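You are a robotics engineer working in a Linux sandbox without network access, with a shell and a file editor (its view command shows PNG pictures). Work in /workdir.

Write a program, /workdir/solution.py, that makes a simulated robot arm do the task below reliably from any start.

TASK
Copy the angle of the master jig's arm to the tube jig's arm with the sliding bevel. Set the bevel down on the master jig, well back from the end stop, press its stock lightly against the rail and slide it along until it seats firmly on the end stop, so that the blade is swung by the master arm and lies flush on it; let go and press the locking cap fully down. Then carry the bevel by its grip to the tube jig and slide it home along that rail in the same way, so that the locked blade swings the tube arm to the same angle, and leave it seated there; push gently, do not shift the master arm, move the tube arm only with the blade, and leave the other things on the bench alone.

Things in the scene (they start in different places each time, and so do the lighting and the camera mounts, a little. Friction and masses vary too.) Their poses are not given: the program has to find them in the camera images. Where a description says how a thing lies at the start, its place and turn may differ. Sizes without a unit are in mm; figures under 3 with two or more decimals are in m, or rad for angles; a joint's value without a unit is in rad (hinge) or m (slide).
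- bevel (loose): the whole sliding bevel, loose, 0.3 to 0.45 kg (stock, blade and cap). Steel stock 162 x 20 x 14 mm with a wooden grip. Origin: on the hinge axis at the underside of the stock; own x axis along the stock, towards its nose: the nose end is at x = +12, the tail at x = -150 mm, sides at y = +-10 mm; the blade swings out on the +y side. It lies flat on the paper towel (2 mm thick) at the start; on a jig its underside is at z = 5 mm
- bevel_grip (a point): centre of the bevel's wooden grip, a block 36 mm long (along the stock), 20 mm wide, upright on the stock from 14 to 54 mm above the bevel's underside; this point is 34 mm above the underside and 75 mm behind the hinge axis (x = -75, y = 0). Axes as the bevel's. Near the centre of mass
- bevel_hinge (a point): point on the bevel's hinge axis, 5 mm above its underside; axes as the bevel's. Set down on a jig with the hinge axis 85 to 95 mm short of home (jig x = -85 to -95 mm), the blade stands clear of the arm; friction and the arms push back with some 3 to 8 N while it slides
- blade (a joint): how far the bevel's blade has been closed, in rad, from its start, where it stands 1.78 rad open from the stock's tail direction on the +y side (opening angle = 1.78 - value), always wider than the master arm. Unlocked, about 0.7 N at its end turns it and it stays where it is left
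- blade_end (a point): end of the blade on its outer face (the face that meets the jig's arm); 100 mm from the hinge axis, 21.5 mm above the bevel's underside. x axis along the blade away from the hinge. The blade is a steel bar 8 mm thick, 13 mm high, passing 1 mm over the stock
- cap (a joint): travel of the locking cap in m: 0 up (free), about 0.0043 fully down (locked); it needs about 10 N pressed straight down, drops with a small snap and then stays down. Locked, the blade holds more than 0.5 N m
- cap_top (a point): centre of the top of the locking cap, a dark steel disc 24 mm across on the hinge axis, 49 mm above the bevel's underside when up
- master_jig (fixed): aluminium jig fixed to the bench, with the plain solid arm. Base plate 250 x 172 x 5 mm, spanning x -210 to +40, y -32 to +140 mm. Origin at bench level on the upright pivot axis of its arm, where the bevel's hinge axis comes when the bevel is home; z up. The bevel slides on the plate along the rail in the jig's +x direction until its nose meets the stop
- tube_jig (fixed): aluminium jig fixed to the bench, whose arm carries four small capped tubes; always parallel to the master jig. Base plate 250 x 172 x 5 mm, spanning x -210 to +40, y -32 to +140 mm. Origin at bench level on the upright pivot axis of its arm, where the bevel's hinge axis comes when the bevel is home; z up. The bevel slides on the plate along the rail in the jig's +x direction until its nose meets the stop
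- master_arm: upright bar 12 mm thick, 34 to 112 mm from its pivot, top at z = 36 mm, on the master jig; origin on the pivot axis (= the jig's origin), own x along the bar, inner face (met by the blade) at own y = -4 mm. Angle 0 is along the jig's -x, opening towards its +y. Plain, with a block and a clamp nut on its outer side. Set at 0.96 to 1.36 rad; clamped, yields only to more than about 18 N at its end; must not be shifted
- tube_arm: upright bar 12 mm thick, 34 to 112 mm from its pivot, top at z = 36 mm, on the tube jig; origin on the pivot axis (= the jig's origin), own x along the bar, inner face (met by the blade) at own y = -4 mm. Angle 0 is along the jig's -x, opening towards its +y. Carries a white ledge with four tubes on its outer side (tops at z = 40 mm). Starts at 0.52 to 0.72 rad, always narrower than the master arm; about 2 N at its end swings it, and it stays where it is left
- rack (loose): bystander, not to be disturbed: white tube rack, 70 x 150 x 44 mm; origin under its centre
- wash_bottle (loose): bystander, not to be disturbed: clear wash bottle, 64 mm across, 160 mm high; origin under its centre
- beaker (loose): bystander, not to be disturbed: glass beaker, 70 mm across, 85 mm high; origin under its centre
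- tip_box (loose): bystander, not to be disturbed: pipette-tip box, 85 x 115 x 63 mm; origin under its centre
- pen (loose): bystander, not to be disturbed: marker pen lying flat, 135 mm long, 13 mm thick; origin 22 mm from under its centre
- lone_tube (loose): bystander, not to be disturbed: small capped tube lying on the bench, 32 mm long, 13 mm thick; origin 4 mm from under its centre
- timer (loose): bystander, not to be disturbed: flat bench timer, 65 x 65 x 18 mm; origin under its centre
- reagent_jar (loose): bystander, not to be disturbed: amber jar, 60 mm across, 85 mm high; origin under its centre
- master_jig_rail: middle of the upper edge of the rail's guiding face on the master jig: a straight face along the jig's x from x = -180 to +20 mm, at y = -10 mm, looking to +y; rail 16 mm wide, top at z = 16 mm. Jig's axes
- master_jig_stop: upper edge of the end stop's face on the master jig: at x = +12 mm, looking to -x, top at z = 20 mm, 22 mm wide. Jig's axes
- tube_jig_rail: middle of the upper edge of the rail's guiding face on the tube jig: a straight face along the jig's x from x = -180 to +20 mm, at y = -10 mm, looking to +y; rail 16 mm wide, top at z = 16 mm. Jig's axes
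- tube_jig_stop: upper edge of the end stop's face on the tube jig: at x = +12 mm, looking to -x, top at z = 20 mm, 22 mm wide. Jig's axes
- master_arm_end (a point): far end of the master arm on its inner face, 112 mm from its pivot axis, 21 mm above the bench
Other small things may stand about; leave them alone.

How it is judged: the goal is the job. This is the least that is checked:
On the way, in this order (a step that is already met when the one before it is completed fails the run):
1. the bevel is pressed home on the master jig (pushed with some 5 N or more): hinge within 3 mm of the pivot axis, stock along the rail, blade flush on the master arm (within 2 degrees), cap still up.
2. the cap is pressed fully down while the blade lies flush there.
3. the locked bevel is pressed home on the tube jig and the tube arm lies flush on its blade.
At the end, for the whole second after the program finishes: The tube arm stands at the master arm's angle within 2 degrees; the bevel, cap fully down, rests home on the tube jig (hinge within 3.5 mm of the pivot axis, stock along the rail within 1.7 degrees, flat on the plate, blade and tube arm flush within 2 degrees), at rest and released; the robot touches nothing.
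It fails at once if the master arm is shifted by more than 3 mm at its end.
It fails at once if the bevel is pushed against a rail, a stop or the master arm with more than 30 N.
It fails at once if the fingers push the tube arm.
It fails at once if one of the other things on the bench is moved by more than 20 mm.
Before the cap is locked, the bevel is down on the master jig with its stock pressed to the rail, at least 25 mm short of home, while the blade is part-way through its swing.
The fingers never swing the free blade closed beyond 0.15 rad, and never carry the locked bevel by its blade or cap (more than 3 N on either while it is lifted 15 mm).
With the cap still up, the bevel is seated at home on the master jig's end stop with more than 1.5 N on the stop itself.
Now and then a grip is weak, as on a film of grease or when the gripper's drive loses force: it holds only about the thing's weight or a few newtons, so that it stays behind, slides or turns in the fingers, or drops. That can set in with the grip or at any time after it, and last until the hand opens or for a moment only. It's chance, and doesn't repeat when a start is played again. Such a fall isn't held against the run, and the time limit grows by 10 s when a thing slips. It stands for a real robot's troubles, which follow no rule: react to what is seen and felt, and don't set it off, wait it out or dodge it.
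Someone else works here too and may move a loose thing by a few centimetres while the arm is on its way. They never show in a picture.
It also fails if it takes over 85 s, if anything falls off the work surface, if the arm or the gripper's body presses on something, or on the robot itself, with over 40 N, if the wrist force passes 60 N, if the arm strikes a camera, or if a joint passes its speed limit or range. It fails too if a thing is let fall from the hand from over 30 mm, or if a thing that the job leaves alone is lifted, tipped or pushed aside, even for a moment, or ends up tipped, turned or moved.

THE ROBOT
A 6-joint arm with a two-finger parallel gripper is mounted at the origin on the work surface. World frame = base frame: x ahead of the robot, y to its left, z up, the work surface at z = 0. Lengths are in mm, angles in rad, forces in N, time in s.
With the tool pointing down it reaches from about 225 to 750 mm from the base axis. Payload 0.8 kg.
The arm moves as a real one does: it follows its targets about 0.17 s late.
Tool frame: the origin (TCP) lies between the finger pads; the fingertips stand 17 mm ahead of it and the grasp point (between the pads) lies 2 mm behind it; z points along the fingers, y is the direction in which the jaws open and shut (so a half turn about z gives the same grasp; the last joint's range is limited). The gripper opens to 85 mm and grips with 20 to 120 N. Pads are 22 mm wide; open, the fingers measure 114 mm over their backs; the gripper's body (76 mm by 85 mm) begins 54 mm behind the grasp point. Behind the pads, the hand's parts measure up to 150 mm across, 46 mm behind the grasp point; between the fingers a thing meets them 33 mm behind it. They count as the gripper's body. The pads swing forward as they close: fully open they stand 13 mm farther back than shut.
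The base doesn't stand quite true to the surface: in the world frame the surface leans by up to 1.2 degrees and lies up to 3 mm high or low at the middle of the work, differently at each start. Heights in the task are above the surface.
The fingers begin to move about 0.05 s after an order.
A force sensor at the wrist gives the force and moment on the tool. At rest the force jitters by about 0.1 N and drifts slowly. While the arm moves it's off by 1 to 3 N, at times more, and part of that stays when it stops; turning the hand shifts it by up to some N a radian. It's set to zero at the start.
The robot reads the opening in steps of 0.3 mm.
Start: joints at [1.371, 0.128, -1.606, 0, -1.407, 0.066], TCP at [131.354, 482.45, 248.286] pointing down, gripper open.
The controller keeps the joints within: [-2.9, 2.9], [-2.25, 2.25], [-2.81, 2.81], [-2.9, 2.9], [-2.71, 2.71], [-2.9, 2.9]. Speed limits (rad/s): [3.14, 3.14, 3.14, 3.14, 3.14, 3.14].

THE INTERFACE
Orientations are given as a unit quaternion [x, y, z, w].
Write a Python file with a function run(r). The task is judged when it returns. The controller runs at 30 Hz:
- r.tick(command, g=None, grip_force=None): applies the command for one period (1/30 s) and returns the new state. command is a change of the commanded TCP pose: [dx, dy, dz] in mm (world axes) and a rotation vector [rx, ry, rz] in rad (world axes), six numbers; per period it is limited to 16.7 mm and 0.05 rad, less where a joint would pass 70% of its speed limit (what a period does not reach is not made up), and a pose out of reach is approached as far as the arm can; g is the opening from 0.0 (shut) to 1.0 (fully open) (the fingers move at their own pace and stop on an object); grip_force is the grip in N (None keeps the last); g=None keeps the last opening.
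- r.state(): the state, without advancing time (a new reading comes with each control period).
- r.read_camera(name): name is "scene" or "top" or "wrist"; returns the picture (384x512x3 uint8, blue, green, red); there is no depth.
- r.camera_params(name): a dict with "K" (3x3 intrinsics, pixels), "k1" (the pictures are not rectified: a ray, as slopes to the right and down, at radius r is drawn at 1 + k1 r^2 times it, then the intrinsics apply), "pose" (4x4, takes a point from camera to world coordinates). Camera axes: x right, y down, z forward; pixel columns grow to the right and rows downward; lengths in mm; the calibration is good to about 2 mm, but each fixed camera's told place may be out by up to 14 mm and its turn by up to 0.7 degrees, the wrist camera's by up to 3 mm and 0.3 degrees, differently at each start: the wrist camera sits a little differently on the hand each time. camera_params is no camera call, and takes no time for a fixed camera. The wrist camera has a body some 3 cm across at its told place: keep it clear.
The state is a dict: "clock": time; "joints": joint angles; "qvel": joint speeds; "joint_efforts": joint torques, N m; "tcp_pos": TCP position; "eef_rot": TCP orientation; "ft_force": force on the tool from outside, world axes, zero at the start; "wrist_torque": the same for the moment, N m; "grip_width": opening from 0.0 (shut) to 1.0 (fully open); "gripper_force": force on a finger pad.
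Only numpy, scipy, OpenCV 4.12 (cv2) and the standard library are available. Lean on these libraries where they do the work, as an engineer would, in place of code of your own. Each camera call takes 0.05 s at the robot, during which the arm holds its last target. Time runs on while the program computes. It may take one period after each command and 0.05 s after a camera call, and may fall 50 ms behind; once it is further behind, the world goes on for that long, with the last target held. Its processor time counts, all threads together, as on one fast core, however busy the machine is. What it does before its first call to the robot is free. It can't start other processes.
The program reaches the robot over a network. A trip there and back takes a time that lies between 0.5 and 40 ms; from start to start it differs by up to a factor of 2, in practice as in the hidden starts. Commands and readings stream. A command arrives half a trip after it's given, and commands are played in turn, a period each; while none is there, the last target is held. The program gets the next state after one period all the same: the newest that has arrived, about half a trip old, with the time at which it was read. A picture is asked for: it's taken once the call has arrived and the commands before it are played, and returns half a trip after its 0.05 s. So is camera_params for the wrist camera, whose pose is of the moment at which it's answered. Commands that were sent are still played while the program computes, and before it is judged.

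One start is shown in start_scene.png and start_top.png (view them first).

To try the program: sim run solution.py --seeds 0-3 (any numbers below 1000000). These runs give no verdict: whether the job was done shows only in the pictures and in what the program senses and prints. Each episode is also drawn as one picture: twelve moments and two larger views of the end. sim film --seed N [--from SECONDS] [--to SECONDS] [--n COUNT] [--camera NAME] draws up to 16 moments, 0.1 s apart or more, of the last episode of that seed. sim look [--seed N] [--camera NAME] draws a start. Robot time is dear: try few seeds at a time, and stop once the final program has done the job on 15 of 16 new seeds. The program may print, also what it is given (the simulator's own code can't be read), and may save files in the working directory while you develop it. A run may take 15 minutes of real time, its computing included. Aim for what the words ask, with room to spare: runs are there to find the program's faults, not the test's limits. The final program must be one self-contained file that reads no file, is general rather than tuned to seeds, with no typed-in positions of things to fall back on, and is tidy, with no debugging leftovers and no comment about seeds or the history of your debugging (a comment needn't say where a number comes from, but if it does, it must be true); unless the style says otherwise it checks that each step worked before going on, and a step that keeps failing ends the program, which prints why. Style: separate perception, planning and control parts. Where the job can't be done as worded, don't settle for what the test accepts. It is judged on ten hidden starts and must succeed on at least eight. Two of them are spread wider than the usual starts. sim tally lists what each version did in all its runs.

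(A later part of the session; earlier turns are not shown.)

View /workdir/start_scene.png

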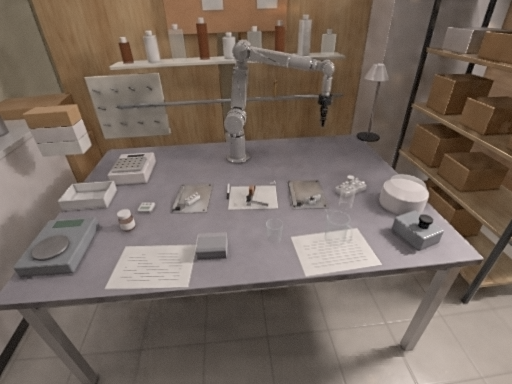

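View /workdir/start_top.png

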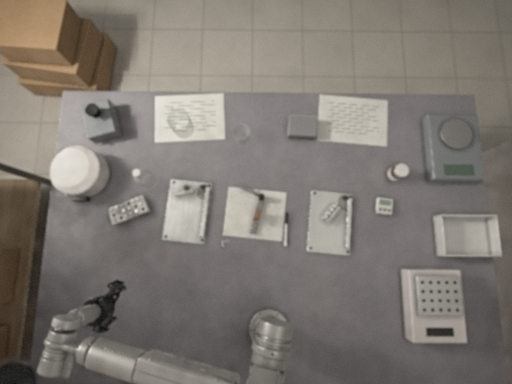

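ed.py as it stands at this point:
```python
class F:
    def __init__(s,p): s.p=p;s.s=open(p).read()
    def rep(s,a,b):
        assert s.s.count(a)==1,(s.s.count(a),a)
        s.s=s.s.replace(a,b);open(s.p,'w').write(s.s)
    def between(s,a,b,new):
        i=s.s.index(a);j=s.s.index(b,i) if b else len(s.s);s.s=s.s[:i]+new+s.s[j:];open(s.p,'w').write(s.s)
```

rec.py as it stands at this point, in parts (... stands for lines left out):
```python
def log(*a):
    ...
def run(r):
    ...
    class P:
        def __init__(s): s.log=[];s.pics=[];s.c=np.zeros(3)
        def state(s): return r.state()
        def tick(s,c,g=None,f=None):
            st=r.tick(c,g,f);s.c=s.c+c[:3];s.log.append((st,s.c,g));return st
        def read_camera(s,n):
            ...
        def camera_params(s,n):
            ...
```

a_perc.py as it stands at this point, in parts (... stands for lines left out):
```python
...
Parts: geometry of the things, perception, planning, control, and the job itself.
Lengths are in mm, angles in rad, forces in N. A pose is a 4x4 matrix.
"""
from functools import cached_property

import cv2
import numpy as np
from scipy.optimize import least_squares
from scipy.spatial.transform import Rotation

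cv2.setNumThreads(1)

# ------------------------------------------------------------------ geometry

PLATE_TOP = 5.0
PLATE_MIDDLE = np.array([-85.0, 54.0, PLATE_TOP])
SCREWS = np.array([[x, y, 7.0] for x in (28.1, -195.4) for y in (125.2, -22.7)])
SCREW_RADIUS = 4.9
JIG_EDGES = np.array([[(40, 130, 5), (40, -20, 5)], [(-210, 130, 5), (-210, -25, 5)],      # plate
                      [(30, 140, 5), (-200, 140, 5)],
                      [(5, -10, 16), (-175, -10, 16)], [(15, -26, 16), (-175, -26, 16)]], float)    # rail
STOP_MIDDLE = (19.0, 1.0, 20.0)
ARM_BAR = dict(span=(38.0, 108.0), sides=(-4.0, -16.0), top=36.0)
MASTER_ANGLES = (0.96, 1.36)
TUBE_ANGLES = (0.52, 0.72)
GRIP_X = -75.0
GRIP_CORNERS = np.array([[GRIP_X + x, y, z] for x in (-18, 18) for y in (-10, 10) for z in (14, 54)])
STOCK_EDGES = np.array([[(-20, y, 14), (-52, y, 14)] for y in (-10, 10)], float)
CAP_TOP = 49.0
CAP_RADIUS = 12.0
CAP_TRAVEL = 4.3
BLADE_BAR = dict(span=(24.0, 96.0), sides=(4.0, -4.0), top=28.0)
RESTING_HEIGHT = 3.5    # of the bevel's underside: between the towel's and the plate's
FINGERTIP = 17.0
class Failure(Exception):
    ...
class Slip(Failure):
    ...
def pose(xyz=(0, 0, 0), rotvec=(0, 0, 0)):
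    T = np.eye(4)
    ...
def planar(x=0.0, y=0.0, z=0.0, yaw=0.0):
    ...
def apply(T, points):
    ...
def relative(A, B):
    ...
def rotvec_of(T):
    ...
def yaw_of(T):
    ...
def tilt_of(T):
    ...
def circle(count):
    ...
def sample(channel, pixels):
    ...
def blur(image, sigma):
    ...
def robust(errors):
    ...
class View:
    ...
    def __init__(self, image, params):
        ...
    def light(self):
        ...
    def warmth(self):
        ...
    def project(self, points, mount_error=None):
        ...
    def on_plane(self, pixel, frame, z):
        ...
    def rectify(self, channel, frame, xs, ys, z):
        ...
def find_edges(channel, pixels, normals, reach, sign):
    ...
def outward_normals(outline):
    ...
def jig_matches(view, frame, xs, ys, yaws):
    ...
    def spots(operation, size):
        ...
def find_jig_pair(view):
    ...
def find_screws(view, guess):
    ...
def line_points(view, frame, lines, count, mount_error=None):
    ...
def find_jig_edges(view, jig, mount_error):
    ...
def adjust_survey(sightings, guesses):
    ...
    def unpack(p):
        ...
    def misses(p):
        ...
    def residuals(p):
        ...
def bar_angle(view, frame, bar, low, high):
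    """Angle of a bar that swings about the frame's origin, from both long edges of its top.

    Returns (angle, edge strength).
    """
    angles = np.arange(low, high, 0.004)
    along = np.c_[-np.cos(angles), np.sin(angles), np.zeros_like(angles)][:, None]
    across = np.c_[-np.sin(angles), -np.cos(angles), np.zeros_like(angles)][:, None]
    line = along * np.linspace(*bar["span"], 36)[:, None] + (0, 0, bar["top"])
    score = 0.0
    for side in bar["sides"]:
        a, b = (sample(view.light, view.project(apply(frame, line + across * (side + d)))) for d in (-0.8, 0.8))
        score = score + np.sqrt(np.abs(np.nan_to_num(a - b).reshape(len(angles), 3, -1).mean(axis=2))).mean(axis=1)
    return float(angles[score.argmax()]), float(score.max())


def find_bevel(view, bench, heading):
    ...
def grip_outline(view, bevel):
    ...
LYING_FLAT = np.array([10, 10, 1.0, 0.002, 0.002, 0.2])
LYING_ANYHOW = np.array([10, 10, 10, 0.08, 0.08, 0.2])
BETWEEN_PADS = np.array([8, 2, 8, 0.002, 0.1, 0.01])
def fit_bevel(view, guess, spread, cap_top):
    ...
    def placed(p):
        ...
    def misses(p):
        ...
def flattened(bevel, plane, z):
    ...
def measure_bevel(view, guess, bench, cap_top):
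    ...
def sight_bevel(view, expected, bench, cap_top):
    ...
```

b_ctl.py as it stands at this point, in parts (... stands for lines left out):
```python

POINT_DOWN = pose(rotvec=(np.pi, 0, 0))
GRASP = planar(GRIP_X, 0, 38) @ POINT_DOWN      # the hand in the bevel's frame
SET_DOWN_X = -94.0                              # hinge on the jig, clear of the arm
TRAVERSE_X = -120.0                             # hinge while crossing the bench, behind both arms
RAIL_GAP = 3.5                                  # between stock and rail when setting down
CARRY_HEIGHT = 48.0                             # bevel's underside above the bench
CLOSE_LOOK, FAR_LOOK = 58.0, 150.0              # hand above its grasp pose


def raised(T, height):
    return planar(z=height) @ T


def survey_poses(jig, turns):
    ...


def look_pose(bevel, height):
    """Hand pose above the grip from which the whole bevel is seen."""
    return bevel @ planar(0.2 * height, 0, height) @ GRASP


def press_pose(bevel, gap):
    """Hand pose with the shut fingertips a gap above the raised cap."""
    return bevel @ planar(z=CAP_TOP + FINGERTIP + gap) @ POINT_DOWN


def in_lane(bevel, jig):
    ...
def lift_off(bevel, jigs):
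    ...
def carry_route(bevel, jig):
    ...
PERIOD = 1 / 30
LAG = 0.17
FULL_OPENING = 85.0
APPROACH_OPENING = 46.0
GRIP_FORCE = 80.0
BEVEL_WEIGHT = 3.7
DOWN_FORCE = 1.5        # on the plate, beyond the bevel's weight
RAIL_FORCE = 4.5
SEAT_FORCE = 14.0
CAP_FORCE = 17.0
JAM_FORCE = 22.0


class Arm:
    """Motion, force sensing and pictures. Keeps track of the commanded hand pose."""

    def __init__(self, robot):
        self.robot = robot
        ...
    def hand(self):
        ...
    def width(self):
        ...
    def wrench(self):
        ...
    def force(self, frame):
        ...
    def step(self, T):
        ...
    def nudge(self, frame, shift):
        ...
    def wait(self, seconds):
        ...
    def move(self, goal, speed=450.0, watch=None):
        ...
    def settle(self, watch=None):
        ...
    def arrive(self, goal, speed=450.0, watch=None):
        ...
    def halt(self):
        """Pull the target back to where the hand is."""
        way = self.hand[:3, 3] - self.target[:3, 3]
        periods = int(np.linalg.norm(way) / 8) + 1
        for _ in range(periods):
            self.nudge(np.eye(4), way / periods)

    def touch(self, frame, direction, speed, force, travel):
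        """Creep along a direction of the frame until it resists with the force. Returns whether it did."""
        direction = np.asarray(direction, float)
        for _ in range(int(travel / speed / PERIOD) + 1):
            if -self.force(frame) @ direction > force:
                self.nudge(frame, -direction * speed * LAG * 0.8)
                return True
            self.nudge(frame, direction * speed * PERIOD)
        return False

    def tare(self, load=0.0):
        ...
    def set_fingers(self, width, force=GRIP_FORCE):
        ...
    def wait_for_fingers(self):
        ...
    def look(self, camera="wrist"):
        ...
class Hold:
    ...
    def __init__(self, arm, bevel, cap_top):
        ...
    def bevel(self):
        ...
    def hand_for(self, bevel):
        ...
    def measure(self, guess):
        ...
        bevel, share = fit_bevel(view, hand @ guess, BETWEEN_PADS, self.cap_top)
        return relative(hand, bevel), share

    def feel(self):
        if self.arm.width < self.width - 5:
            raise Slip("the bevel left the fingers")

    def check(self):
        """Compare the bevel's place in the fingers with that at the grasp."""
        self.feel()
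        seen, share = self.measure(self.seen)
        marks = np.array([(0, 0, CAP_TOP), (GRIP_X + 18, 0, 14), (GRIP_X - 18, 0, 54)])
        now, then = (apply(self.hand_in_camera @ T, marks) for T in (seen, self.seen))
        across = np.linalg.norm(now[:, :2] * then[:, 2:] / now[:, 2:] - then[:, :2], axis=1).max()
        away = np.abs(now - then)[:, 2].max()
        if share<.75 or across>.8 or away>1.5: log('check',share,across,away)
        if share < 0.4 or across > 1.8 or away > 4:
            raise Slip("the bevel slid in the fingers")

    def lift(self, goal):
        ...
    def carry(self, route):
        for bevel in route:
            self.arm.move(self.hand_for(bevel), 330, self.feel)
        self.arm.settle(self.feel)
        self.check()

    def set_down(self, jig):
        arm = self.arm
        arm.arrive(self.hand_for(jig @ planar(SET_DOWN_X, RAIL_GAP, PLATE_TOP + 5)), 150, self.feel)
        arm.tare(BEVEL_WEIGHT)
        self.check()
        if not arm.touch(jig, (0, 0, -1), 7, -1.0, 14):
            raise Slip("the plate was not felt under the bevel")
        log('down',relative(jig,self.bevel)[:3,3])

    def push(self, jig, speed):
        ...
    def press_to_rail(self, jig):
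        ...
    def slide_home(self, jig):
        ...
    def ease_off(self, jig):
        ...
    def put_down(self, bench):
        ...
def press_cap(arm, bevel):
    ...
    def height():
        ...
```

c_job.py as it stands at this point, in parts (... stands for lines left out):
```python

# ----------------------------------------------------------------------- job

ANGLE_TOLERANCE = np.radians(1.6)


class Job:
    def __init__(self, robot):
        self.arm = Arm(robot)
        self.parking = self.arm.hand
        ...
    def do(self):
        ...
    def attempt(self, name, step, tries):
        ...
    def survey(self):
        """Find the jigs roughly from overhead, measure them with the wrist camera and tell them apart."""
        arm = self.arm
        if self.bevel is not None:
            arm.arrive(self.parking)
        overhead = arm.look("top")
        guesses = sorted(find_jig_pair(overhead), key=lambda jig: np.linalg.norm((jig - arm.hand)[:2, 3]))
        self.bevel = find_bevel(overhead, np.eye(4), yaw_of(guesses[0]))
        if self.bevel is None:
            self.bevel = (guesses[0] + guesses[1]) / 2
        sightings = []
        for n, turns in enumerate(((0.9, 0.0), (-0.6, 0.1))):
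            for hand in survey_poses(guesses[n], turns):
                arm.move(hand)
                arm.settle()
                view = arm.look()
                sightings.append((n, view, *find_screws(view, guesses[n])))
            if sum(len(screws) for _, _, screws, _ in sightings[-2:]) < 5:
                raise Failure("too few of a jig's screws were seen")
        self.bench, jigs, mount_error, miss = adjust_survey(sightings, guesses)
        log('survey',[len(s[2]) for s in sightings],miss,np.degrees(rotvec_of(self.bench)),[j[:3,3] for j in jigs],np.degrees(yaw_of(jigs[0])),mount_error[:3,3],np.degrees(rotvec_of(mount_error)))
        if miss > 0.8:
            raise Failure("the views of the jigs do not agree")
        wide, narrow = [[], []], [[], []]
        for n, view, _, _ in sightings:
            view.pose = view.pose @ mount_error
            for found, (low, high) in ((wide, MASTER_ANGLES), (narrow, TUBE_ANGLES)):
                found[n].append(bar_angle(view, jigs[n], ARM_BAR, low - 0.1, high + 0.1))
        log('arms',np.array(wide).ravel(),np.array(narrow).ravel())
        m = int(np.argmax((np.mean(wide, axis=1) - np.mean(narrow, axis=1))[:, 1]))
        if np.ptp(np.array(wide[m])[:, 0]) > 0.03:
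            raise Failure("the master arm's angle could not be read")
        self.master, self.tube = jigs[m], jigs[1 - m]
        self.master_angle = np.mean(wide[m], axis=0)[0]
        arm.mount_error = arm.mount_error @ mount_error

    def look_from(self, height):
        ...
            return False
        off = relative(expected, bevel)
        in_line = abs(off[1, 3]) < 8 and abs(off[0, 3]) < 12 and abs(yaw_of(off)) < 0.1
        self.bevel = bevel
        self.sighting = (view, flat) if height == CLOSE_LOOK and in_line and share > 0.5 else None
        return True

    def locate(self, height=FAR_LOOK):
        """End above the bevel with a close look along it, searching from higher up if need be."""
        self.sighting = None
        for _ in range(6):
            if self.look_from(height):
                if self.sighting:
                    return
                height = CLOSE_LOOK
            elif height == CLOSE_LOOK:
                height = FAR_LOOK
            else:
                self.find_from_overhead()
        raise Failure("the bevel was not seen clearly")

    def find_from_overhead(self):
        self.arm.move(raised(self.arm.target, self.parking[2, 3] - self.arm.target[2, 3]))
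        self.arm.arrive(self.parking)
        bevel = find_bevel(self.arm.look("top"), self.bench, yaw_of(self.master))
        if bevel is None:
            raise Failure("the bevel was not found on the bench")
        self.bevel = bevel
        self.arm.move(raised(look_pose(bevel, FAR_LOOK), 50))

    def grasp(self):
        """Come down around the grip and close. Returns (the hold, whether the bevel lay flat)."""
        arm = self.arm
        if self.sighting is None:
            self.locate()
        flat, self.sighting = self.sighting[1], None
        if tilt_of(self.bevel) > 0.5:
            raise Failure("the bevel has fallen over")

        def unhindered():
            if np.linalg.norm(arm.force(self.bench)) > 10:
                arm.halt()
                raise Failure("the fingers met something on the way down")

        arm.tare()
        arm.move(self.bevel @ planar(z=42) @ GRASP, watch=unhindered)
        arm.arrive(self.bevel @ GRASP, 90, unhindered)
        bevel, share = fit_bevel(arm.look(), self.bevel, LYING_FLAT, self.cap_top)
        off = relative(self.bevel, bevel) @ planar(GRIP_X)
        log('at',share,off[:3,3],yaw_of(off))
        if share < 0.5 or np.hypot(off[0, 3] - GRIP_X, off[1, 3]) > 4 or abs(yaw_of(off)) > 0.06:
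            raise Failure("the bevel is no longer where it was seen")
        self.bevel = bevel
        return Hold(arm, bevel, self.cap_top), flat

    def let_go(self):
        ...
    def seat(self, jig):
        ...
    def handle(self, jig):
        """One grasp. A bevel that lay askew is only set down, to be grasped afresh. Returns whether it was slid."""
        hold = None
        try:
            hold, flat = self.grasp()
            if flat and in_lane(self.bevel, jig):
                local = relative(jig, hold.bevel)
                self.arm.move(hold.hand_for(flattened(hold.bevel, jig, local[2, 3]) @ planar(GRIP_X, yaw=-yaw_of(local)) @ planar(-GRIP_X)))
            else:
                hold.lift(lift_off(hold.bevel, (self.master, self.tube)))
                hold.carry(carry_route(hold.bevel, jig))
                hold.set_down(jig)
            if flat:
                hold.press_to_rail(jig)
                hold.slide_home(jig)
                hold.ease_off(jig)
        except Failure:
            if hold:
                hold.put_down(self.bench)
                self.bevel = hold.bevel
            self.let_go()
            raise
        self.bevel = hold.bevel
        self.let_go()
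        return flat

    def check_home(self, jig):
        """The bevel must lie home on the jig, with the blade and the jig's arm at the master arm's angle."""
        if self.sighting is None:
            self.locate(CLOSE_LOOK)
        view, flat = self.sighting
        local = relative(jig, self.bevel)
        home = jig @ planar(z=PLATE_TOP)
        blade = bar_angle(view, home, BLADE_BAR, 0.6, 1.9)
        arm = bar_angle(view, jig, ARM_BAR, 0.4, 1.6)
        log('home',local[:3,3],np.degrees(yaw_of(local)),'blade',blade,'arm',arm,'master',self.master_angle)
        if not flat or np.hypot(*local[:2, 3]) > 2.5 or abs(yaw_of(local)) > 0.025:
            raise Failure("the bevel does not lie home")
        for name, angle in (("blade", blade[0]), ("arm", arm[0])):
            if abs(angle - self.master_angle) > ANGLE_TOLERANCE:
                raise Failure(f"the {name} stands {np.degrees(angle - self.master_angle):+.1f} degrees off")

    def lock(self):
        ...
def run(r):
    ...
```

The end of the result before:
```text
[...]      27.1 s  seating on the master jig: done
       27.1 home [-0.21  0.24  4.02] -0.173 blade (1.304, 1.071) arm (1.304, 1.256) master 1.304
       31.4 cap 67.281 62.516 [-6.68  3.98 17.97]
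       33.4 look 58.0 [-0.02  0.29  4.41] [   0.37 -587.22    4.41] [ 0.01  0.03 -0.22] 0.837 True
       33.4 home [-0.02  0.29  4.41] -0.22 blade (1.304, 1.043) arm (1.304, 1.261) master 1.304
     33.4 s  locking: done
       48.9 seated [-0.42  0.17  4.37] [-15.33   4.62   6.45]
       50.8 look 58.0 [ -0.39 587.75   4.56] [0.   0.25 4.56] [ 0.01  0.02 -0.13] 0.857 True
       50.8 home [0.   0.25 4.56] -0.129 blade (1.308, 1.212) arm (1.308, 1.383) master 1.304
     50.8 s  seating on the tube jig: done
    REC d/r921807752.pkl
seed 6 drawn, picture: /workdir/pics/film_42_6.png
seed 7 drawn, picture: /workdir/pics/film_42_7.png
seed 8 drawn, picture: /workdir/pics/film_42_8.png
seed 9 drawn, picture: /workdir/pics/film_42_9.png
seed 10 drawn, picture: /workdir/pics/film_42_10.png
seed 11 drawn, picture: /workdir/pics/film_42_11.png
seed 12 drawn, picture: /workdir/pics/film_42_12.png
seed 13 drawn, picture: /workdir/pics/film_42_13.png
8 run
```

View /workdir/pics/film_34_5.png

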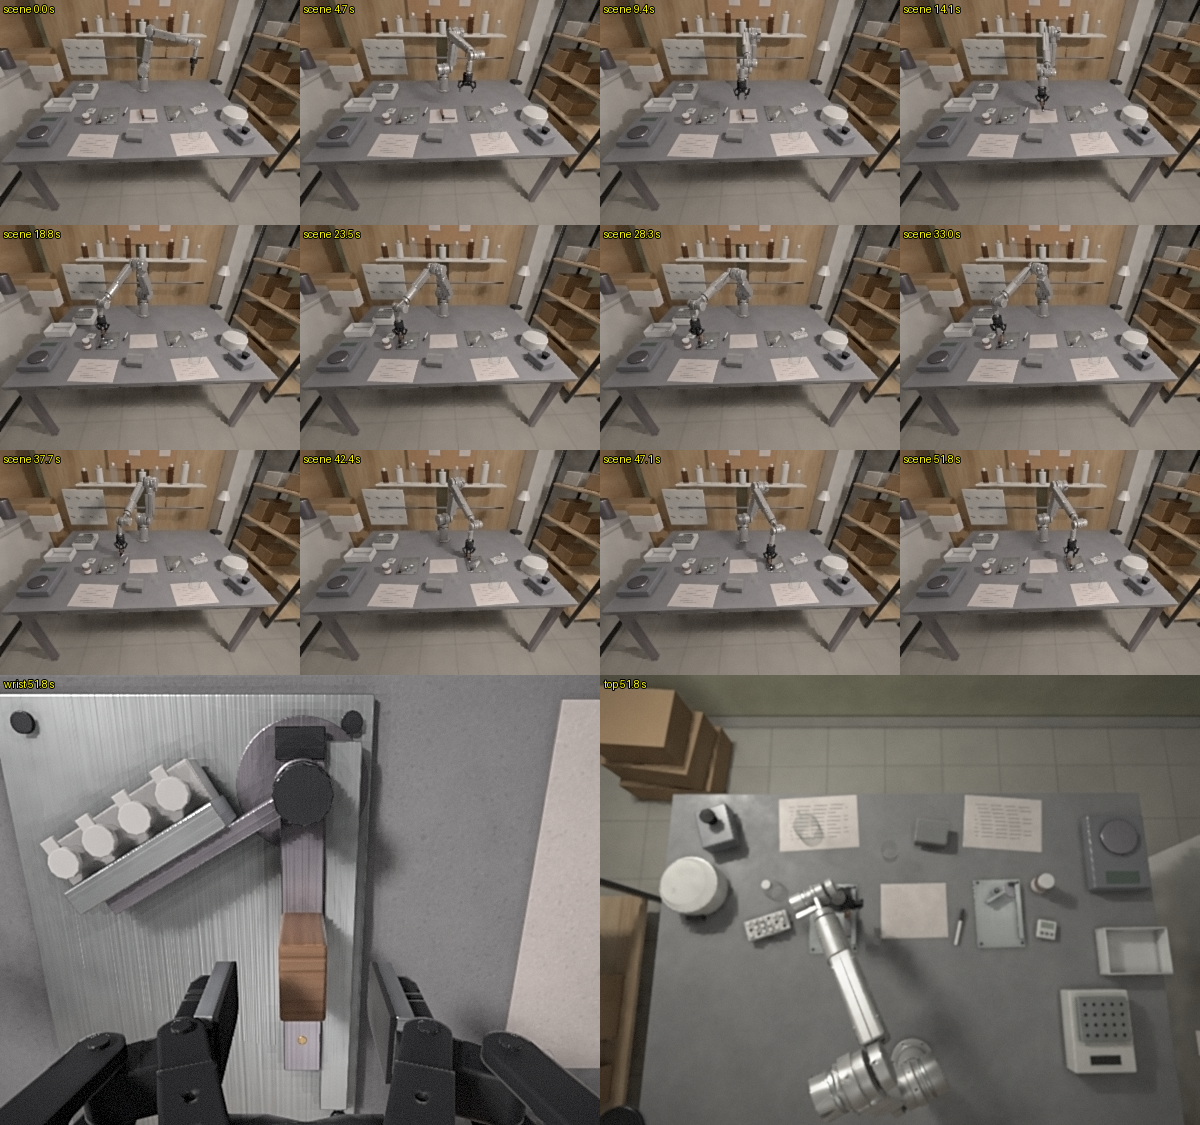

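```bash
cd /workdir; python3 - <<'E'
import pickle,cv2,numpy as np
L=[]
for f in('d/r921787398.pkl','d/r921787242.pkl'):
    log,p=pickle.load(open(f,'rb'));L.append(cv2.convertScaleAbs(cv2.resize(p[-1][1][20:200,20:320],None,fx=3.3,fy=3.3,interpolation=cv2.INTER_CUBIC),alpha=1.3))
cv2.imwrite('z.png',np.hstack(L))
from ed import F
r=F('rec.py')
r.rep("            st=r.tick(c,g,f)","""            if FAULT:
                t0,dur,w=FAULT[0];t=r.state()['clock']
                if t>t0 and g<.1 and f>50:
                    s.on=getattr(s,'on',None) or t
                    if t<s.on+dur: g=w/85
                    else: FAULT.pop(0);s.on=None
                elif getattr(s,'on',None): FAULT.pop(0);s.on=None
            st=r.tick(c,g,f)""")
E
cat > mk.sh <<'E'
(cat a_perc.py b_ctl.py c_job.py; echo "VERB=${1:-0}"; echo "FAULT=[$2]"; cat rec.py) > ${3:-dev.py}
E
cat > ft.sh <<'E'
# seed, faults
sh mk.sh 0 "$2" f$1.py; sim run f$1.py --seeds $1 > of$1.txt
E
cat > sh.sh <<'E'
for s in $*; do grep -vE " (arms|survey|down|left|cap) |survey: done|^1 run|printed" of$s.txt | cut -c1-175; done
E
sh ft.sh 14 "(11,99,20.6)" & sh ft.sh 15 "(15.2,99,20.6)" & sh ft.sh 16 "(21.5,99,20.6),(45,0.2,20.6)" & sh ft.sh 17 "(38.2,99,20.6)" & wait; sh sh.sh 14 15 16 17
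```

View /workdir/z.png

```text
seed 14: ran (57.02 s, 0.39 s of it while the program computed)
  peaks (forces smoothed over 0.04 s; joint_speed as a share of its limit): {'wrist_N': 19.28, 'joint_speed': 0.37}
       9.6 look 150.0 [ -50.35 -226.96    2.45] [-41.67 344.43   2.45] [ 0.01  0.02 -0.75] 0.818 True
       10.6 look 58.0 [ -50.08 -227.13    2.6 ] [-41.4  344.26   2.6 ] [ 0.03  0.03 -1.  ] 0.837 True
       12.1 at 1.0 [-75.66  -0.01  -0.71] 0.003
       12.7 held 20.635 1.0 [74.32  0.   38.83] [72.18  0.03 42.1 ] [0.04 2.39 0.03] [ 0.01 -0.19  0.15]
       13.3 check 0.975 7.432 10.087
       13.6 put_down 2.126 0.045
     14.3 s  seating on the master jig: the bevel slid in the fingers
       15.4 look 150.0 [ -50.29 -227.11    2.33] [-41.6  344.28   2.33] [ 0.05  0.02 -0.99] 0.875 True
       16.5 look 58.0 [ -50.15 -226.97    2.61] [-41.47 344.42   2.61] [ 0.04  0.02 -0.95] 0.837 True
       18.0 at 0.946 [-75.5   -0.09  -0.74] 0.002
       18.5 held 18.891 1.0 [74.31  0.   39.09] [72.32  0.07 42.28] [ 0.03  2.3  -0.08] [-0.88  0.13  6.83]
       30.1 seated [-0.3   0.23  4.45] [-14.9    4.03   6.48]
       32.0 look 58.0 [ 0.01 -0.04  4.33] [  8.7  571.34   4.33] [ 0.01  0.04 -0.07] 0.776 True
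       32.0 home [ 0.01 -0.04  4.33] -0.073 blade (1.208, 1.218) arm (1.208, 1.377) master 1.208
     32.0 s  seating on the master jig: done
       32.0 home [ 0.01 -0.04  4.33] -0.073 blade (1.208, 1.218) arm (1.208, 1.377) master 1.208
       38.3 look 58.0 [ 0.31 -0.03  4.86] [  8.99 571.35   4.86] [ 0.01  0.02 -0.22] 0.755 True
       38.3 home [ 0.31 -0.03  4.86] -0.221 blade (1.208, 1.202) arm (1.208, 1.385) master 1.208
     38.3 s  locking: done
       39.8 at 0.919 [-75.44  -0.23  -0.06] 0.004
       40.4 held 18.891 0.925 [74.55  0.   38.36] [72.59  0.06 41.39] [-0.01  2.55  0.  ] [-2.44  1.5   7.13]
       53.8 seated [-0.34  0.1   4.23] [-15.49   4.95   5.63]
       55.6 look 58.0 [  -8.65 -571.38    4.44] [0.03 0.01 4.44] [ 0.04  0.03 -0.27] 0.837 True
       55.6 home [0.03 0.01 4.44] -0.271 blade (1.204, 1.17) arm (1.204, 1.365) master 1.208
     55.6 s  seating on the tube jig: done
    REC d/r921832560.pkl
seed 14 drawn, picture: /workdir/pics/film_44_14.png
seed 15: ran (59.14 s, 0.33 s of it while the program computed)
  peaks (forces smoothed over 0.04 s; joint_speed as a share of its limit): {'wrist_N': 19.91, 'joint_speed': 0.37}
       9.2 look 150.0 [   7.07 -246.32    3.4 ] [  8.93 292.74   3.4 ] [ 0.03  0.01 -2.74] 0.818 True
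       10.2 look 58.0 [   7.09 -246.33    2.85] [  8.94 292.74   2.85] [ 0.01  0.02 -2.86] 0.857 True
       11.7 at 0.973 [-75.4    0.09  -1.03] 0.003
       12.3 held 18.891 0.972 [74.44  0.   39.4 ] [72.06 -0.35 43.34] [-0.02  2.72  0.11] [-1.22 -1.31  7.34]
       15.8 check 0.325 4.195 16.423
     18.0 s  seating on the master jig: the bevel slid in the fingers
       19.1 look 150.0 [-118.04    8.62    4.03] [-116.19  547.69    4.03] [ 0.06  0.03 -0.16] 0.95 True
       20.1 look 58.0 [-117.79    8.09    3.75] [-115.94  547.15    3.75] [ 0.02  0.02 -0.63] 0.725 True
       21.7 at 0.9 [-74.88   0.16   0.47] 0.004
       22.2 held 18.891 0.919 [74.81  0.   37.91] [72.92 -0.31 40.95] [-0.04  2.46 -0.09] [-1.02 -0.73  6.77]
       32.3 seated [ 0.3  -0.02  4.  ] [-14.59   4.62   6.92]
       34.1 look 58.0 [0.94 0.17 4.48] [  2.79 539.23   4.48] [-0.    0.02  0.05] 0.878 True
       34.1 home [0.94 0.17 4.48] 0.045 blade (1.068, 1.185) arm (1.068, 1.253) master 1.06
     34.1 s  seating on the master jig: done
       34.1 home [0.94 0.17 4.48] 0.045 blade (1.068, 1.185) arm (1.068, 1.253) master 1.06
       40.4 look 58.0 [0.88 0.1  4.58] [  2.73 539.16   4.58] [-0.03  0.01  0.07] 0.857 True
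       40.4 home [0.88 0.1  4.58] 0.069 blade (1.064, 1.166) arm (1.064, 1.25) master 1.06
     40.4 s  locking: done
       41.9 at 0.9 [-75.37   0.3   -0.14] -0.0
       42.4 held 18.891 0.9 [74.58  0.   38.43] [72.65 -0.25 41.62] [-0.03  2.53 -0.1 ] [-1.47 -0.24  7.78]
       55.8 seated [0.51 0.22 4.24] [-14.81   4.62   5.24]
       57.8 look 58.0 [  -0.98 -538.56    4.44] [0.88 0.5  4.44] [ 0.02  0.02 -0.13] 0.837 True
       57.8 home [0.88 0.5  4.44] -0.133 blade (1.072, 1.183) arm (1.068, 1.269) master 1.06
     57.8 s  seating on the tube jig: done
    REC d/r921832918.pkl
seed 15 drawn, picture: /workdir/pics/film_46_15.png
seed 16: ran (65.39 s, 0.44 s of it while the program computed)
  peaks (forces smoothed over 0.04 s; joint_speed as a share of its limit): {'wrist_N': 19.89, 'joint_speed': 0.37}
       9.3 look 150.0 [   3.73 -241.92    2.04] [  8.35 311.21   2.04] [0.07 0.03 6.55] 0.9 True
       10.4 look 58.0 [   4.09 -241.69    2.85] [  8.71 311.44   2.85] [0.04 0.03 6.46] 0.857 True
       11.8 at 0.95 [-75.54   0.07  -0.71] 0.002
       12.4 held 18.891 0.958 [74.21  0.   39.31] [72.23 -0.15 42.72] [-0.    2.35 -0.2 ] [-0.76 -0.05  6.61]
     25.4 s  seating on the master jig: the hand went on without feeling the stop
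       26.5 look 150.0 [-0.4   0.21  3.26] [  4.22 553.34   3.26] [0.01 0.03 0.17] 0.839 True
       27.5 look 58.0 [-0.04  0.3   4.28] [  4.58 553.43   4.28] [-0.    0.03  0.08] 0.85 True
       29.0 at 0.95 [-75.47   0.23   0.28] -0.001
       29.6 held 18.891 0.9 [74.5   0.   38.26] [72.02  0.02 42.13] [-0.01  2.99 -0.29] [-1.49  0.36  7.21]
       31.5 seated [-0.7   0.27  4.13] [-15.25   4.25   7.04]
       33.3 look 58.0 [-0.17  0.22  4.09] [  4.45 553.35   4.09] [0.01 0.03 0.07] 0.85 True
       33.3 home [-0.17  0.22  4.09] 0.072 blade (1.104, 1.246) arm (1.108, 1.456) master 1.108
     33.3 s  seating on the master jig: done
       33.3 home [-0.17  0.22  4.09] 0.072 blade (1.104, 1.246) arm (1.108, 1.456) master 1.108
       39.6 look 58.0 [-0.26  0.37  4.  ] [  4.36 553.5    4.  ] [-0.    0.02  0.11] 0.85 True
       39.6 home [-0.26  0.37  4.  ] 0.109 blade (1.104, 1.249) arm (1.104, 1.442) master 1.108
     39.6 s  locking: done
       41.1 at 0.925 [-75.49   0.17   0.29] -0.002
       41.7 held 18.891 0.925 [74.49  0.   38.22] [72.24  0.1  42.06] [-0.01  3.31 -0.4 ] [-1.7   0.53  7.31]
       47.8 look 150.0 [-124.14 -403.7     1.59] [-119.52  149.43    1.59] [ 0.05  0.02 -0.58] 0.697 True
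       48.9 look 58.0 [-124.45 -403.26    1.31] [-119.83  149.87    1.31] [ 0.01  0.02 -0.02] 0.825 True
       50.4 at 0.925 [-75.19   0.12  -0.97] 0.001
       51.0 held 18.891 0.95 [74.54  0.   39.55] [72.36 -0.17 43.58] [-0.02  2.97 -0.3 ] [0.28 2.53 6.61]
       62.0 seated [-0.22  0.13  4.83] [-15.18   4.92   5.51]
       64.0 look 58.0 [  -4.26 -553.      4.72] [0.36 0.13 4.72] [ 0.02  0.03 -0.16] 0.857 True
       64.0 home [0.36 0.13 4.72] -0.16 blade (1.108, 1.322) arm (1.108, 1.415) master 1.108
     64.0 s  seating on the tube jig: done
    REC d/r921836228.pkl
seed 16 drawn, picture: /workdir/pics/film_43_16.png
seed 17: ran (64.61 s, 0.36 s of it while the program computed)
  peaks (forces smoothed over 0.04 s; joint_speed as a share of its limit): {'wrist_N': 19.67, 'joint_speed': 0.37}
       9.2 look 150.0 [  -4.46 -228.56    3.23] [-16.74 359.07   3.23] [ 0.01 -0.   -4.41] 0.903 True
       10.3 look 58.0 [  -4.68 -228.55    2.22] [-16.97 359.08   2.22] [ 0.    0.01 -4.59] 0.898 True
       11.8 at 0.986 [-75.7    0.24  -1.17] 0.001
       12.3 held 18.891 0.958 [74.07  0.   39.53] [72.97 -0.32 41.55] [-0.01  1.5  -0.26] [-0.94 -1.37  6.97]
       24.4 seated [0.09 0.1  3.58] [-14.88   4.39   6.41]
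       26.4 look 58.0 [0.79 0.08 3.86] [-11.49 587.71   3.86] [-0.    0.03 -0.27] 0.898 True
       26.4 home [0.79 0.08 3.86] -0.273 blade (0.964, 0.977) arm (0.964, 1.352) master 0.966
     26.4 s  seating on the master jig: done
       26.4 home [0.79 0.08 3.86] -0.273 blade (0.964, 0.977) arm (0.964, 1.352) master 0.966
       32.7 look 58.0 [0.99 0.07 4.47] [-11.3  587.7    4.47] [-0.05  0.02 -0.11] 0.878 True
       32.7 home [0.99 0.07 4.47] -0.113 blade (0.96, 0.924) arm (0.964, 1.313) master 0.966
     32.7 s  locking: done
       34.2 at 0.85 [-75.46   0.35  -0.38] 0.002
       34.8 held 18.891 0.85 [74.49  0.   38.7 ] [72.5  -0.17 42.18] [-0.01  2.77 -0.36] [-1.21 -0.74  7.25]
       39.9 check 0.0 10.027 17.898
     44.6 s  seating on the tube jig: the bevel slid in the fingers
       45.7 look 150.0 [-110.56 -434.79   11.96] [-122.84  152.84   11.96] [  9.01   4.9  -11.01] 0.447 False
       47.1 look 58.0 [-117.96 -418.02    2.25] [-130.24  169.61    2.25] [ 0.08  0.   -2.62] 0.571 True
       47.9 look 58.0 [-118.4  -416.77    1.74] [-130.68  170.86    1.74] [ 0.02  0.01 -1.59] 0.878 True
       49.4 at 0.975 [-76.05   0.19  -2.33] 0.004
       50.0 held 18.891 0.972 [73.58  0.   40.73] [71.88 -0.31 44.22] [-0.03  2.49 -0.32] [-1.3  -0.14  6.76]
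       61.3 seated [0.33 0.25 4.14] [-15.04   4.6    6.08]
       63.2 look 58.0 [  13.18 -587.06    4.16] [0.9  0.57 4.16] [ 0.01  0.03 -0.16] 0.939 True
       63.2 home [0.9  0.57 4.16] -0.164 blade (0.98, 1.066) arm (0.964, 1.173) master 0.966
     63.2 s  seating on the tube jig: done
    REC d/r921835080.pkl
seed 17 drawn, picture: /workdir/pics/film_45_17.png
```

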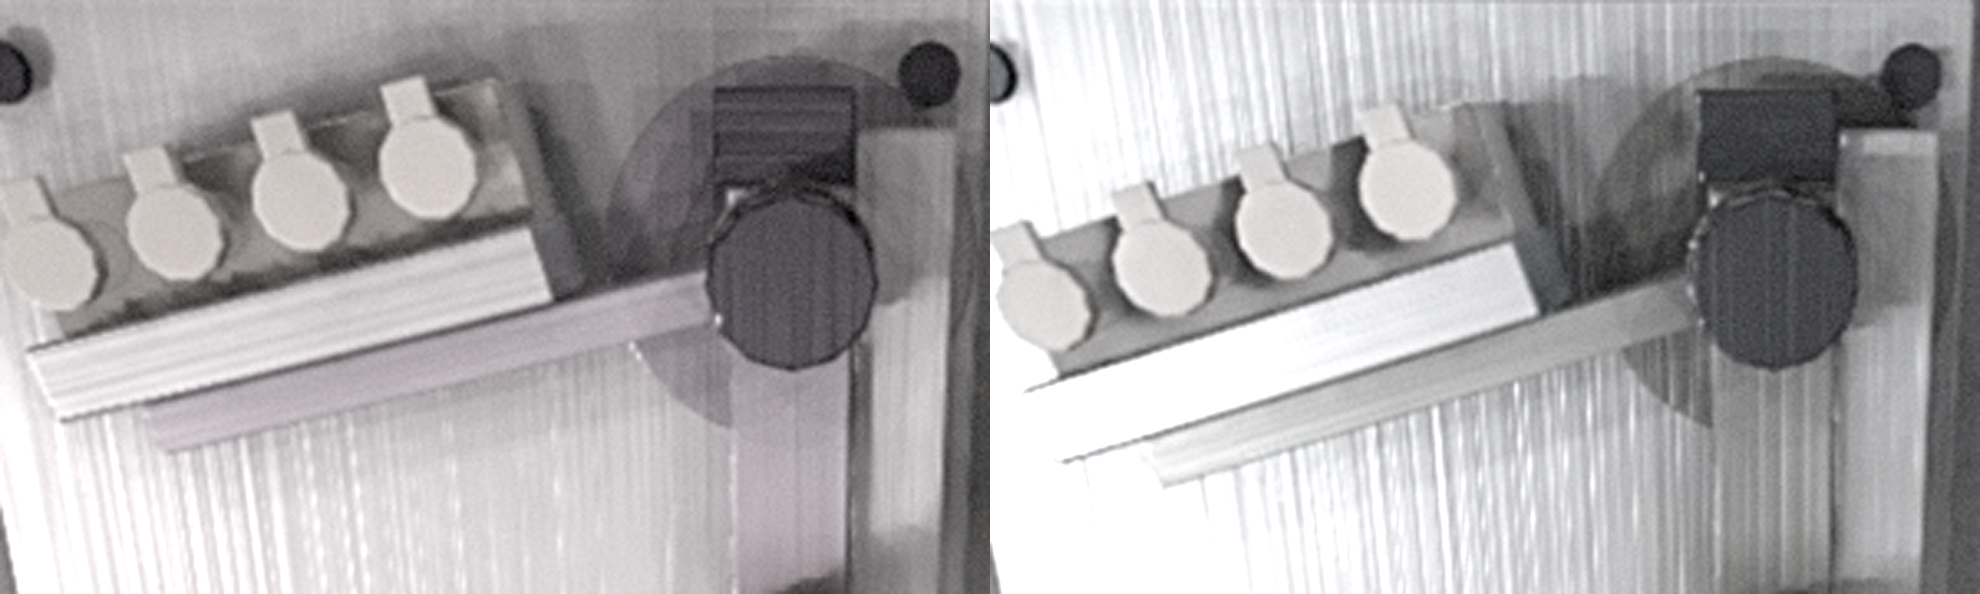

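```bash
cd /workdir; python3 - <<'E'
from ed import F
a,b,c=F('a_perc.py'),F('b_ctl.py'),F('c_job.py')
a.rep("from scipy.optimize","from scipy.ndimage import gaussian_filter1d\nfrom scipy.optimize")
a.rep("    return float(angles[score.argmax()])","    score = gaussian_filter1d(score, 2)\n    return float(angles[score.argmax()])")
b.rep("CLOSE_LOOK, FAR_LOOK = 58.0, 150.0              # hand above its grasp pose","CLOSE_LOOK, FAR_LOOK, WIDE_LOOK = 58.0, 150.0, 300.0    # hand above its grasp pose")
b.rep('''def press_pose''','''def between(jig, other):
    """A bevel pose midway between the two rails, for a wide look over all the bench that it crosses."""
    x, y = relative(jig, other)[:2, 3] / 2
    return jig @ planar(x + SET_DOWN_X / 2, y, RESTING_HEIGHT)


def squared_up(bevel, jig):
    """The bevel's pose turned about its grip until the stock is parallel to the rail."""
    return bevel @ planar(GRIP_X, yaw=-yaw_of(relative(jig, bevel))) @ planar(-GRIP_X)


def press_pose''')
b.rep("JAM_FORCE = 22.0","JAM_FORCE = 22.0\nBUMP_FORCE = 13.0       # met where the way should be free")
b.rep('''    def touch(self''','''    def expect_free(self):
        if np.linalg.norm(self.wrench[:3]) > BUMP_FORCE:
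            self.halt()
            raise Failure("something is in the way")

    def touch(self''')
b.rep('''    def check(self):''','''    def watch(self):
        self.feel()
        self.arm.expect_free()

    def check(self):''')
b.rep("self.arm.move(self.hand_for(bevel), 330, self.feel)","self.arm.move(self.hand_for(bevel), 330, self.watch)")
b.rep("PLATE_TOP + 5)), 150, self.feel)","PLATE_TOP + 5)), 120, self.watch)")
c.rep("np.radians(1.6)","np.radians(1.8)")
c.rep('''        if self.bevel is not None:
            arm.arrive(self.parking)
''','''        if np.linalg.norm((self.parking - arm.hand)[:3, 3]) > 20:
            arm.arrive(self.parking)
''')
c.rep('''        if self.bevel is None:
            self.bevel = (guesses[0] + guesses[1]) / 2
''','')
c.between("    def locate(","    def grasp(",'''    def locate(self, height=FAR_LOOK):
        """End above the bevel with a close look along it, searching from higher up if need be."""
        self.sighting = None
        if self.bevel is None:
            height = WIDE_LOOK
        for _ in range(6):
            if height == WIDE_LOOK:
                self.bevel = between(self.master, self.tube)
            if self.look_from(height):
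                if self.sighting:
                    return
                height = FAR_LOOK if height == WIDE_LOOK else CLOSE_LOOK
            else:
                height = FAR_LOOK if height == CLOSE_LOOK else WIDE_LOOK
        raise Failure("the bevel was not seen clearly")

''')
c.between("\n        def unhindered","        bevel, share = fit_bevel",'''        arm.tare()
        arm.move(self.bevel @ planar(z=42) @ GRASP, watch=arm.expect_free)
        arm.arrive(self.bevel @ GRASP, 90, arm.expect_free)
''')
c.between("                local = relative(jig, hold.bevel)","            else:",'''                self.arm.move(hold.hand_for(squared_up(hold.bevel, jig)))
''')
c.between("    def check_home","def run",'''    def check_angle(self, name, frame, bar):
        angle, strength = bar_angle(self.sighting[0], frame, bar, 0.4, 1.9)
        log('angle',name,np.degrees(angle-self.master_angle),strength)
        if abs(angle - self.master_angle) > ANGLE_TOLERANCE:
            raise Failure(f"the {name} stands {np.degrees(angle - self.master_angle):+.1f} degrees off")
        return angle

    def check_home(self, jig):
        """The bevel must lie home on the jig, with the blade and the jig's arm at the master arm's angle."""
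        self.locate(CLOSE_LOOK)
        local = relative(jig, self.bevel)
        if not self.sighting[1] or np.hypot(*local[:2, 3]) > 2.5 or abs(yaw_of(local)) > 0.025:
            raise Failure("the bevel does not lie home")
        self.check_angle("blade", jig @ planar(z=PLATE_TOP), BLADE_BAR)
        self.check_angle("jig's arm", jig, ARM_BAR)
        self.home = jig

    def lock(self):
        """Press the cap down, feel that it stays there, and see that the blade has kept its angle."""
        if self.cap_top == CAP_TOP:
            if self.sighting is None:
                try:
                    self.check_home(self.master)
                except Failure:
                    self.seat(self.master)
            self.sighting = None
            met, left = press_cap(self.arm, self.bevel)
            self.cap_met = self.cap_met or met
            if self.cap_met - left < CAP_TRAVEL - 1:
                raise Failure(f"the cap stayed down only {self.cap_met - left:.1f} mm")
            self.cap_top = CAP_TOP - CAP_TRAVEL
        self.locate(CLOSE_LOOK)
        self.check_angle("locked blade", self.bevel, BLADE_BAR)


'''.replace("        self.home = jig\n","").replace("        return angle\n",""))
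E
cat > p3.py <<'E'
import numpy as np
def run(r):
    s=r.state();P=np.array(s['tcp_pos'])
    for g in [(500,40,200),(700,40,110),(730,40,110),(750,40,110),(770,40,110),(790,40,110)]:
        d=np.array(g)-P;n=int(np.linalg.norm(d)/9)+12
        for i in range(n):r.tick(np.r_[d/n,0,0,0])
        for i in range(12):s=r.tick(np.zeros(6))
        P=np.array(g,float);print(g,s['tcp_pos'].round(1),s['joints'].round(2))
E
sim run p3.py --seeds 0 | head -12
sh ft.sh 18 "(14.9,.5,24)" & sh ft.sh 19 "(15.2,.5,24)" & sh ft.sh 20 "(37.0,.5,24)" & sh ft.sh 21 "(39.1,.5,24)" & wait; sh sh.sh 18 19 20 21
```

```text
seed 0: ran (9.34 s)
  peaks (forces smoothed over 0.04 s; joint_speed as a share of its limit): {'wrist_N': 1.22, 'joint_speed': 0.22}
  printed:
    (500, 40, 200) [499.1  40.8 200.7] [ 0.15  0.16 -1.68  0.   -1.3  -1.16]
    (700, 40, 110) [699.7  40.7 110.7] [ 0.1   0.78 -1.04  0.   -1.33 -1.2 ]
    (730, 40, 110) [729.9  40.2 110.4] [ 0.1   0.87 -0.88 -0.   -1.38 -1.2 ]
    (750, 40, 110) [749.9  40.3 110.4] [ 0.1   0.95 -0.76 -0.   -1.43 -1.21]
    (770, 40, 110) [769.9  40.3 110.4] [ 0.09  1.03 -0.62 -0.   -1.49 -1.21]
    (790, 40, 110) [789.9  40.3 110.5] [ 0.09  1.14 -0.43 -0.   -1.57 -1.21]
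seed 0 drawn, picture: /workdir/pics/film_47_0.png
1 run
seed 18: ran (59.7 s, 0.33 s of it while the program computed)
  peaks (forces smoothed over 0.04 s; joint_speed as a share of its limit): {'wrist_N': 19.59, 'joint_speed': 0.37}
       9.2 look 150.0 [-41.46 299.84   2.06] [ -30.14 -243.06    2.06] [-0.04  0.03 -8.53] 0.848 True
       10.2 look 58.0 [-41.2  300.13   2.72] [ -29.88 -242.77    2.72] [ 0.01  0.03 -8.75] 0.837 True
       11.8 at 0.973 [-75.58   0.09  -0.98] 0.001
       12.3 held 18.891 0.986 [74.13  0.   39.82] [71.83  0.23 43.71] [-0.01  2.69 -0.29] [-0.93 -0.68  6.86]
       17.8 look 150.0 [-116.79   52.12    5.08] [-105.47 -490.79    5.08] [3.76 2.89 2.39] 0.675 False
       19.0 look 58.0 [-116.68   51.57    3.98] [-105.36 -491.33    3.98] [0.01 0.04 3.46] 0.925 True
       20.5 at 1.0 [-75.    -0.24   0.22] 0.002
       21.1 held 18.891 0.972 [74.86  0.   38.62] [72.51  0.18 42.43] [-0.02  2.91 -0.34] [-0.95 -0.07  6.24]
       32.4 seated [-0.36  0.24  3.93] [-14.71   5.07   4.6 ]
       34.4 look 58.0 [-0.31  0.33  3.97] [  11.01 -542.57    3.97] [0.   0.03 0.08] 0.825 True
       34.4 angle blade 0.229 1.115
       34.4 angle jig's arm 0.229 1.245
     34.4 s  seating on the master jig: done
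       40.9 look 58.0 [-0.16  0.18  4.08] [  11.16 -542.73    4.08] [ 0.01  0.03 -0.07] 0.8 True
       40.9 angle locked blade 0.0 1.117
     40.9 s  locking: done
       42.4 at 0.925 [-75.16   0.2   -0.03] 0.001
       43.0 held 18.891 0.825 [74.68  0.   38.8 ] [72.54  0.17 42.18] [-0.02  2.81 -0.43] [-2.15 -0.12  6.72]
       56.5 seated [-0.61  0.39  4.  ] [-14.79   4.7    7.2 ]
       58.3 look 58.0 [-11.73 543.12   4.01] [-0.41  0.22  4.01] [ 0.02  0.02 -0.13] 0.8 True
       58.3 angle blade 0.229 1.145
       58.3 angle jig's arm 0.229 1.308
     58.3 s  seating on the tube jig: done
    REC d/r921869205.pkl
seed 18 drawn, picture: /workdir/pics/film_51_18.png
seed 19: ran (58.78 s, 0.48 s of it while the program computed)
  peaks (forces smoothed over 0.04 s; joint_speed as a share of its limit): {'wrist_N': 21.17, 'joint_speed': 0.4}
       9.2 look 150.0 [-15.68 321.1    2.35] [ -13.52 -216.91    2.35] [-0.01  0.03 -9.63] 0.848 True
       10.2 look 58.0 [-15.62 321.24   2.32] [ -13.47 -216.76    2.32] [ 0.02  0.02 -9.72] 0.9 True
       11.7 at 0.975 [-75.81   0.06  -1.05] 0.002
       12.3 held 18.891 0.975 [73.94  0.   39.85] [72.72  0.01 42.04] [-0.    1.68 -0.19] [-1.01 -0.62  7.13]
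       18.0 look 150.0 [-117.96   14.98    3.46] [-115.81 -523.02    3.46] [0.04 0.03 0.3 ] 0.925 True
       19.2 look 58.0 [-117.97   15.      4.28] [-115.82 -523.      4.28] [0.01 0.04 0.21] 0.816 True
       20.7 at 0.865 [-75.29  -0.09   0.04] 0.003
       21.3 held 18.891 0.95 [74.28  0.   38.81] [71.78  0.08 42.77] [-0.01  3.3  -0.26] [-0.86  0.64  6.84]
       31.8 seated [-0.82  0.06  3.86] [-14.67   4.27   6.42]
       33.7 look 58.0 [0.04 0.07 4.27] [   2.19 -537.93    4.27] [ 0.01  0.03 -0.17] 0.776 True
       33.7 angle blade 0.0 0.927
       33.7 angle jig's arm 0.229 0.996
     33.7 s  seating on the master jig: done
       39.6 look 58.0 [-0.03 -0.17  4.3 ] [   2.12 -538.17    4.3 ] [ 0.01  0.03 -0.29] 0.816 True
       39.6 angle locked blade -0.458 0.908
     39.6 s  locking: done
       41.2 at 0.95 [-75.26   0.08  -0.06] 0.004
       41.8 held 18.891 0.9 [74.63  0.   38.83] [72.46 -0.06 41.9 ] [-0.01  2.89 -0.1 ] [-2.09 -0.47  8.65]
       55.4 check 0.925 0.596 2.062
       55.4 seated [-0.59 -0.02  3.85] [-14.75   4.41   5.66]
       57.4 look 58.0 [ -2.13 537.51   4.31] [ 0.02 -0.49  4.31] [-0.02  0.03 -0.36] 0.875 True
       57.4 angle blade 0.0 0.963
       57.4 angle jig's arm -0.458 1.069
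     57.4 s  seating on the tube jig: done
    REC d/r921869353.pkl
seed 19 drawn, picture: /workdir/pics/film_50_19.png
seed 20: ran (62.78 s, 0.36 s of it while the program computed)
  peaks (forces smoothed over 0.04 s; joint_speed as a share of its limit): {'wrist_N': 19.46, 'joint_speed': 0.37}
       9.1 look 150.0 [-38.36 334.8    3.47] [ -20.29 -251.44    3.47] [ 0.04  0.01 -1.68] 0.727 True
       10.2 look 58.0 [-39.03 335.42   2.1 ] [ -20.96 -250.81    2.1 ] [-0.01  0.03 -1.45] 0.837 True
       11.7 at 1.0 [-75.61  -0.03  -0.82] 0.003
       12.3 held 18.891 0.986 [74.11  0.   39.2 ] [72.1  -0.08 42.41] [-0.    2.68 -0.17] [0.64 0.38 5.08]
       12.9 check 0.97 7.302 10.642
       13.1 put_down 0.835 0.071
     13.9 s  seating on the master jig: the bevel slid in the fingers
       15.0 look 150.0 [-39.48 334.64   1.92] [ -21.41 -251.6     1.92] [-0.    0.03 -1.62] 0.879 True
       16.0 look 58.0 [-39.18 334.95   2.07] [ -21.11 -251.29    2.07] [ 0.01  0.02 -1.61] 0.878 True
       17.5 at 1.0 [-75.42  -0.06  -0.78] 0.001
       18.1 held 18.891 0.972 [74.32  0.   39.16] [72.27 -0.03 42.39] [-0.02  2.61 -0.23] [-0.84  0.99  6.78]
       30.8 seated [-0.11  0.    3.64] [-14.81   4.18   6.13]
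       32.7 look 58.0 [0.56 0.08 4.16] [  18.63 -586.16    4.16] [ 0.04  0.02 -0.19] 0.796 True
       32.7 angle blade 0.458 0.955
       32.7 angle jig's arm 0.458 0.991
     32.7 s  seating on the master jig: done
       38.8 look 58.0 [ 0.6  -0.03  4.48] [  18.67 -586.26    4.48] [ 0.04  0.02 -0.24] 0.796 True
       38.8 angle locked blade -0.229 0.893
     38.8 s  locking: done
       40.3 at 0.95 [-75.46  -0.03  -0.32] 0.004
     41.5 s  seating on the tube jig: the fingers closed to 24 mm, not on the grip's sides
       42.6 look 150.0 [-2.08  0.75  0.77] [  15.99 -585.49    0.77] [ 1.61  4.13 -0.4 ] 0.85 False
       43.7 look 58.0 [ 0.49 -0.05  4.15] [  18.56 -586.28    4.15] [ 0.04  0.02 -0.2 ] 0.796 True
       45.2 at 0.875 [-75.19  -0.02   0.04] 0.004
       45.7 held 18.891 0.85 [74.77  0.   38.28] [72.33 -0.14 41.9 ] [ 0.01  3.25 -0.01] [-1.35  0.73  7.68]
       59.5 seated [-0.05 -0.14  4.18] [-14.85   4.59   6.11]
       61.4 look 58.0 [-17.62 585.94   4.42] [ 0.45 -0.3   4.42] [ 0.01  0.03 -0.2 ] 0.735 True
       61.4 angle blade 0.458 1.0
       61.4 angle jig's arm 0.0 1.035
     61.4 s  seating on the tube jig: done
    REC d/r921870178.pkl
seed 20 drawn, picture: /workdir/pics/film_48_20.png
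seed 21: ran (58.91 s, 0.46 s of it while the program computed)
  peaks (forces smoothed over 0.04 s; joint_speed as a share of its limit): {'wrist_N': 20.3, 'joint_speed': 0.37}
       9.6 look 150.0 [ -32.47 -237.97    3.01] [-43.01 354.64   3.01] [ 0.03  0.02 -7.  ] 0.781 True
       10.6 look 58.0 [ -32.23 -237.95    3.03] [-42.76 354.66   3.03] [ 0.03  0.02 -7.12] 0.898 True
       12.2 at 0.973 [-75.7    0.16  -1.18] 0.002
       12.8 held 18.891 0.972 [74.    0.   40.06] [72.77 -0.44 42.3 ] [ 0.    1.79 -0.12] [-1.38  1.7   7.91]
       24.6 seated [-0.35  0.16  4.33] [-15.25   4.59   6.66]
       26.4 look 58.0 [0.33 0.2  4.84] [-10.2  592.81   4.84] [-0.01  0.03 -0.08] 0.898 True
       26.4 angle blade 0.458 1.264
       26.4 angle jig's arm 0.458 1.052
     26.4 s  seating on the master jig: done
       32.6 look 58.0 [0.3  0.32 4.88] [-10.23 592.94   4.88] [ 0.02  0.02 -0.13] 0.85 True
       32.6 angle locked blade -0.229 1.198
     32.6 s  locking: done
       34.1 at 0.925 [-75.21   0.09  -0.06] 0.002
       34.6 held 18.891 0.973 [74.82  0.   38.84] [72.62 -0.17 42.04] [-0.05  2.93 -0.17] [-2.39 -0.46  8.35]
       39.8 check 0.324 7.9 11.869
     40.6 s  seating on the tube jig: the bevel slid in the fingers
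       41.7 look 150.0 [-124.27 -582.18    3.68] [-134.81   10.43    3.68] [1.37 5.54 4.58] 0.675 False
       42.8 look 58.0 [-123.04 -582.36    4.62] [-133.58   10.25    4.62] [0.02 0.03 4.75] 0.8 True
       44.3 at 0.95 [-74.92  -0.05   0.32] 0.005
       44.9 held 18.891 0.95 [74.87  0.   38.53] [73.13 -0.54 41.17] [0.02 2.6  0.02] [0.24 1.49 7.45]
       55.5 seated [0.   0.15 4.32] [-15.04   4.77   5.02]
       57.5 look 58.0 [  11.06 -592.19    4.85] [0.52 0.42 4.85] [ 0.03  0.03 -0.12] 0.755 True
       57.5 angle blade 0.458 1.132
       57.5 angle jig's arm 0.0 1.159
     57.5 s  seating on the tube jig: done
    REC d/r921868714.pkl
seed 21 drawn, picture: /workdir/pics/film_49_21.png
```

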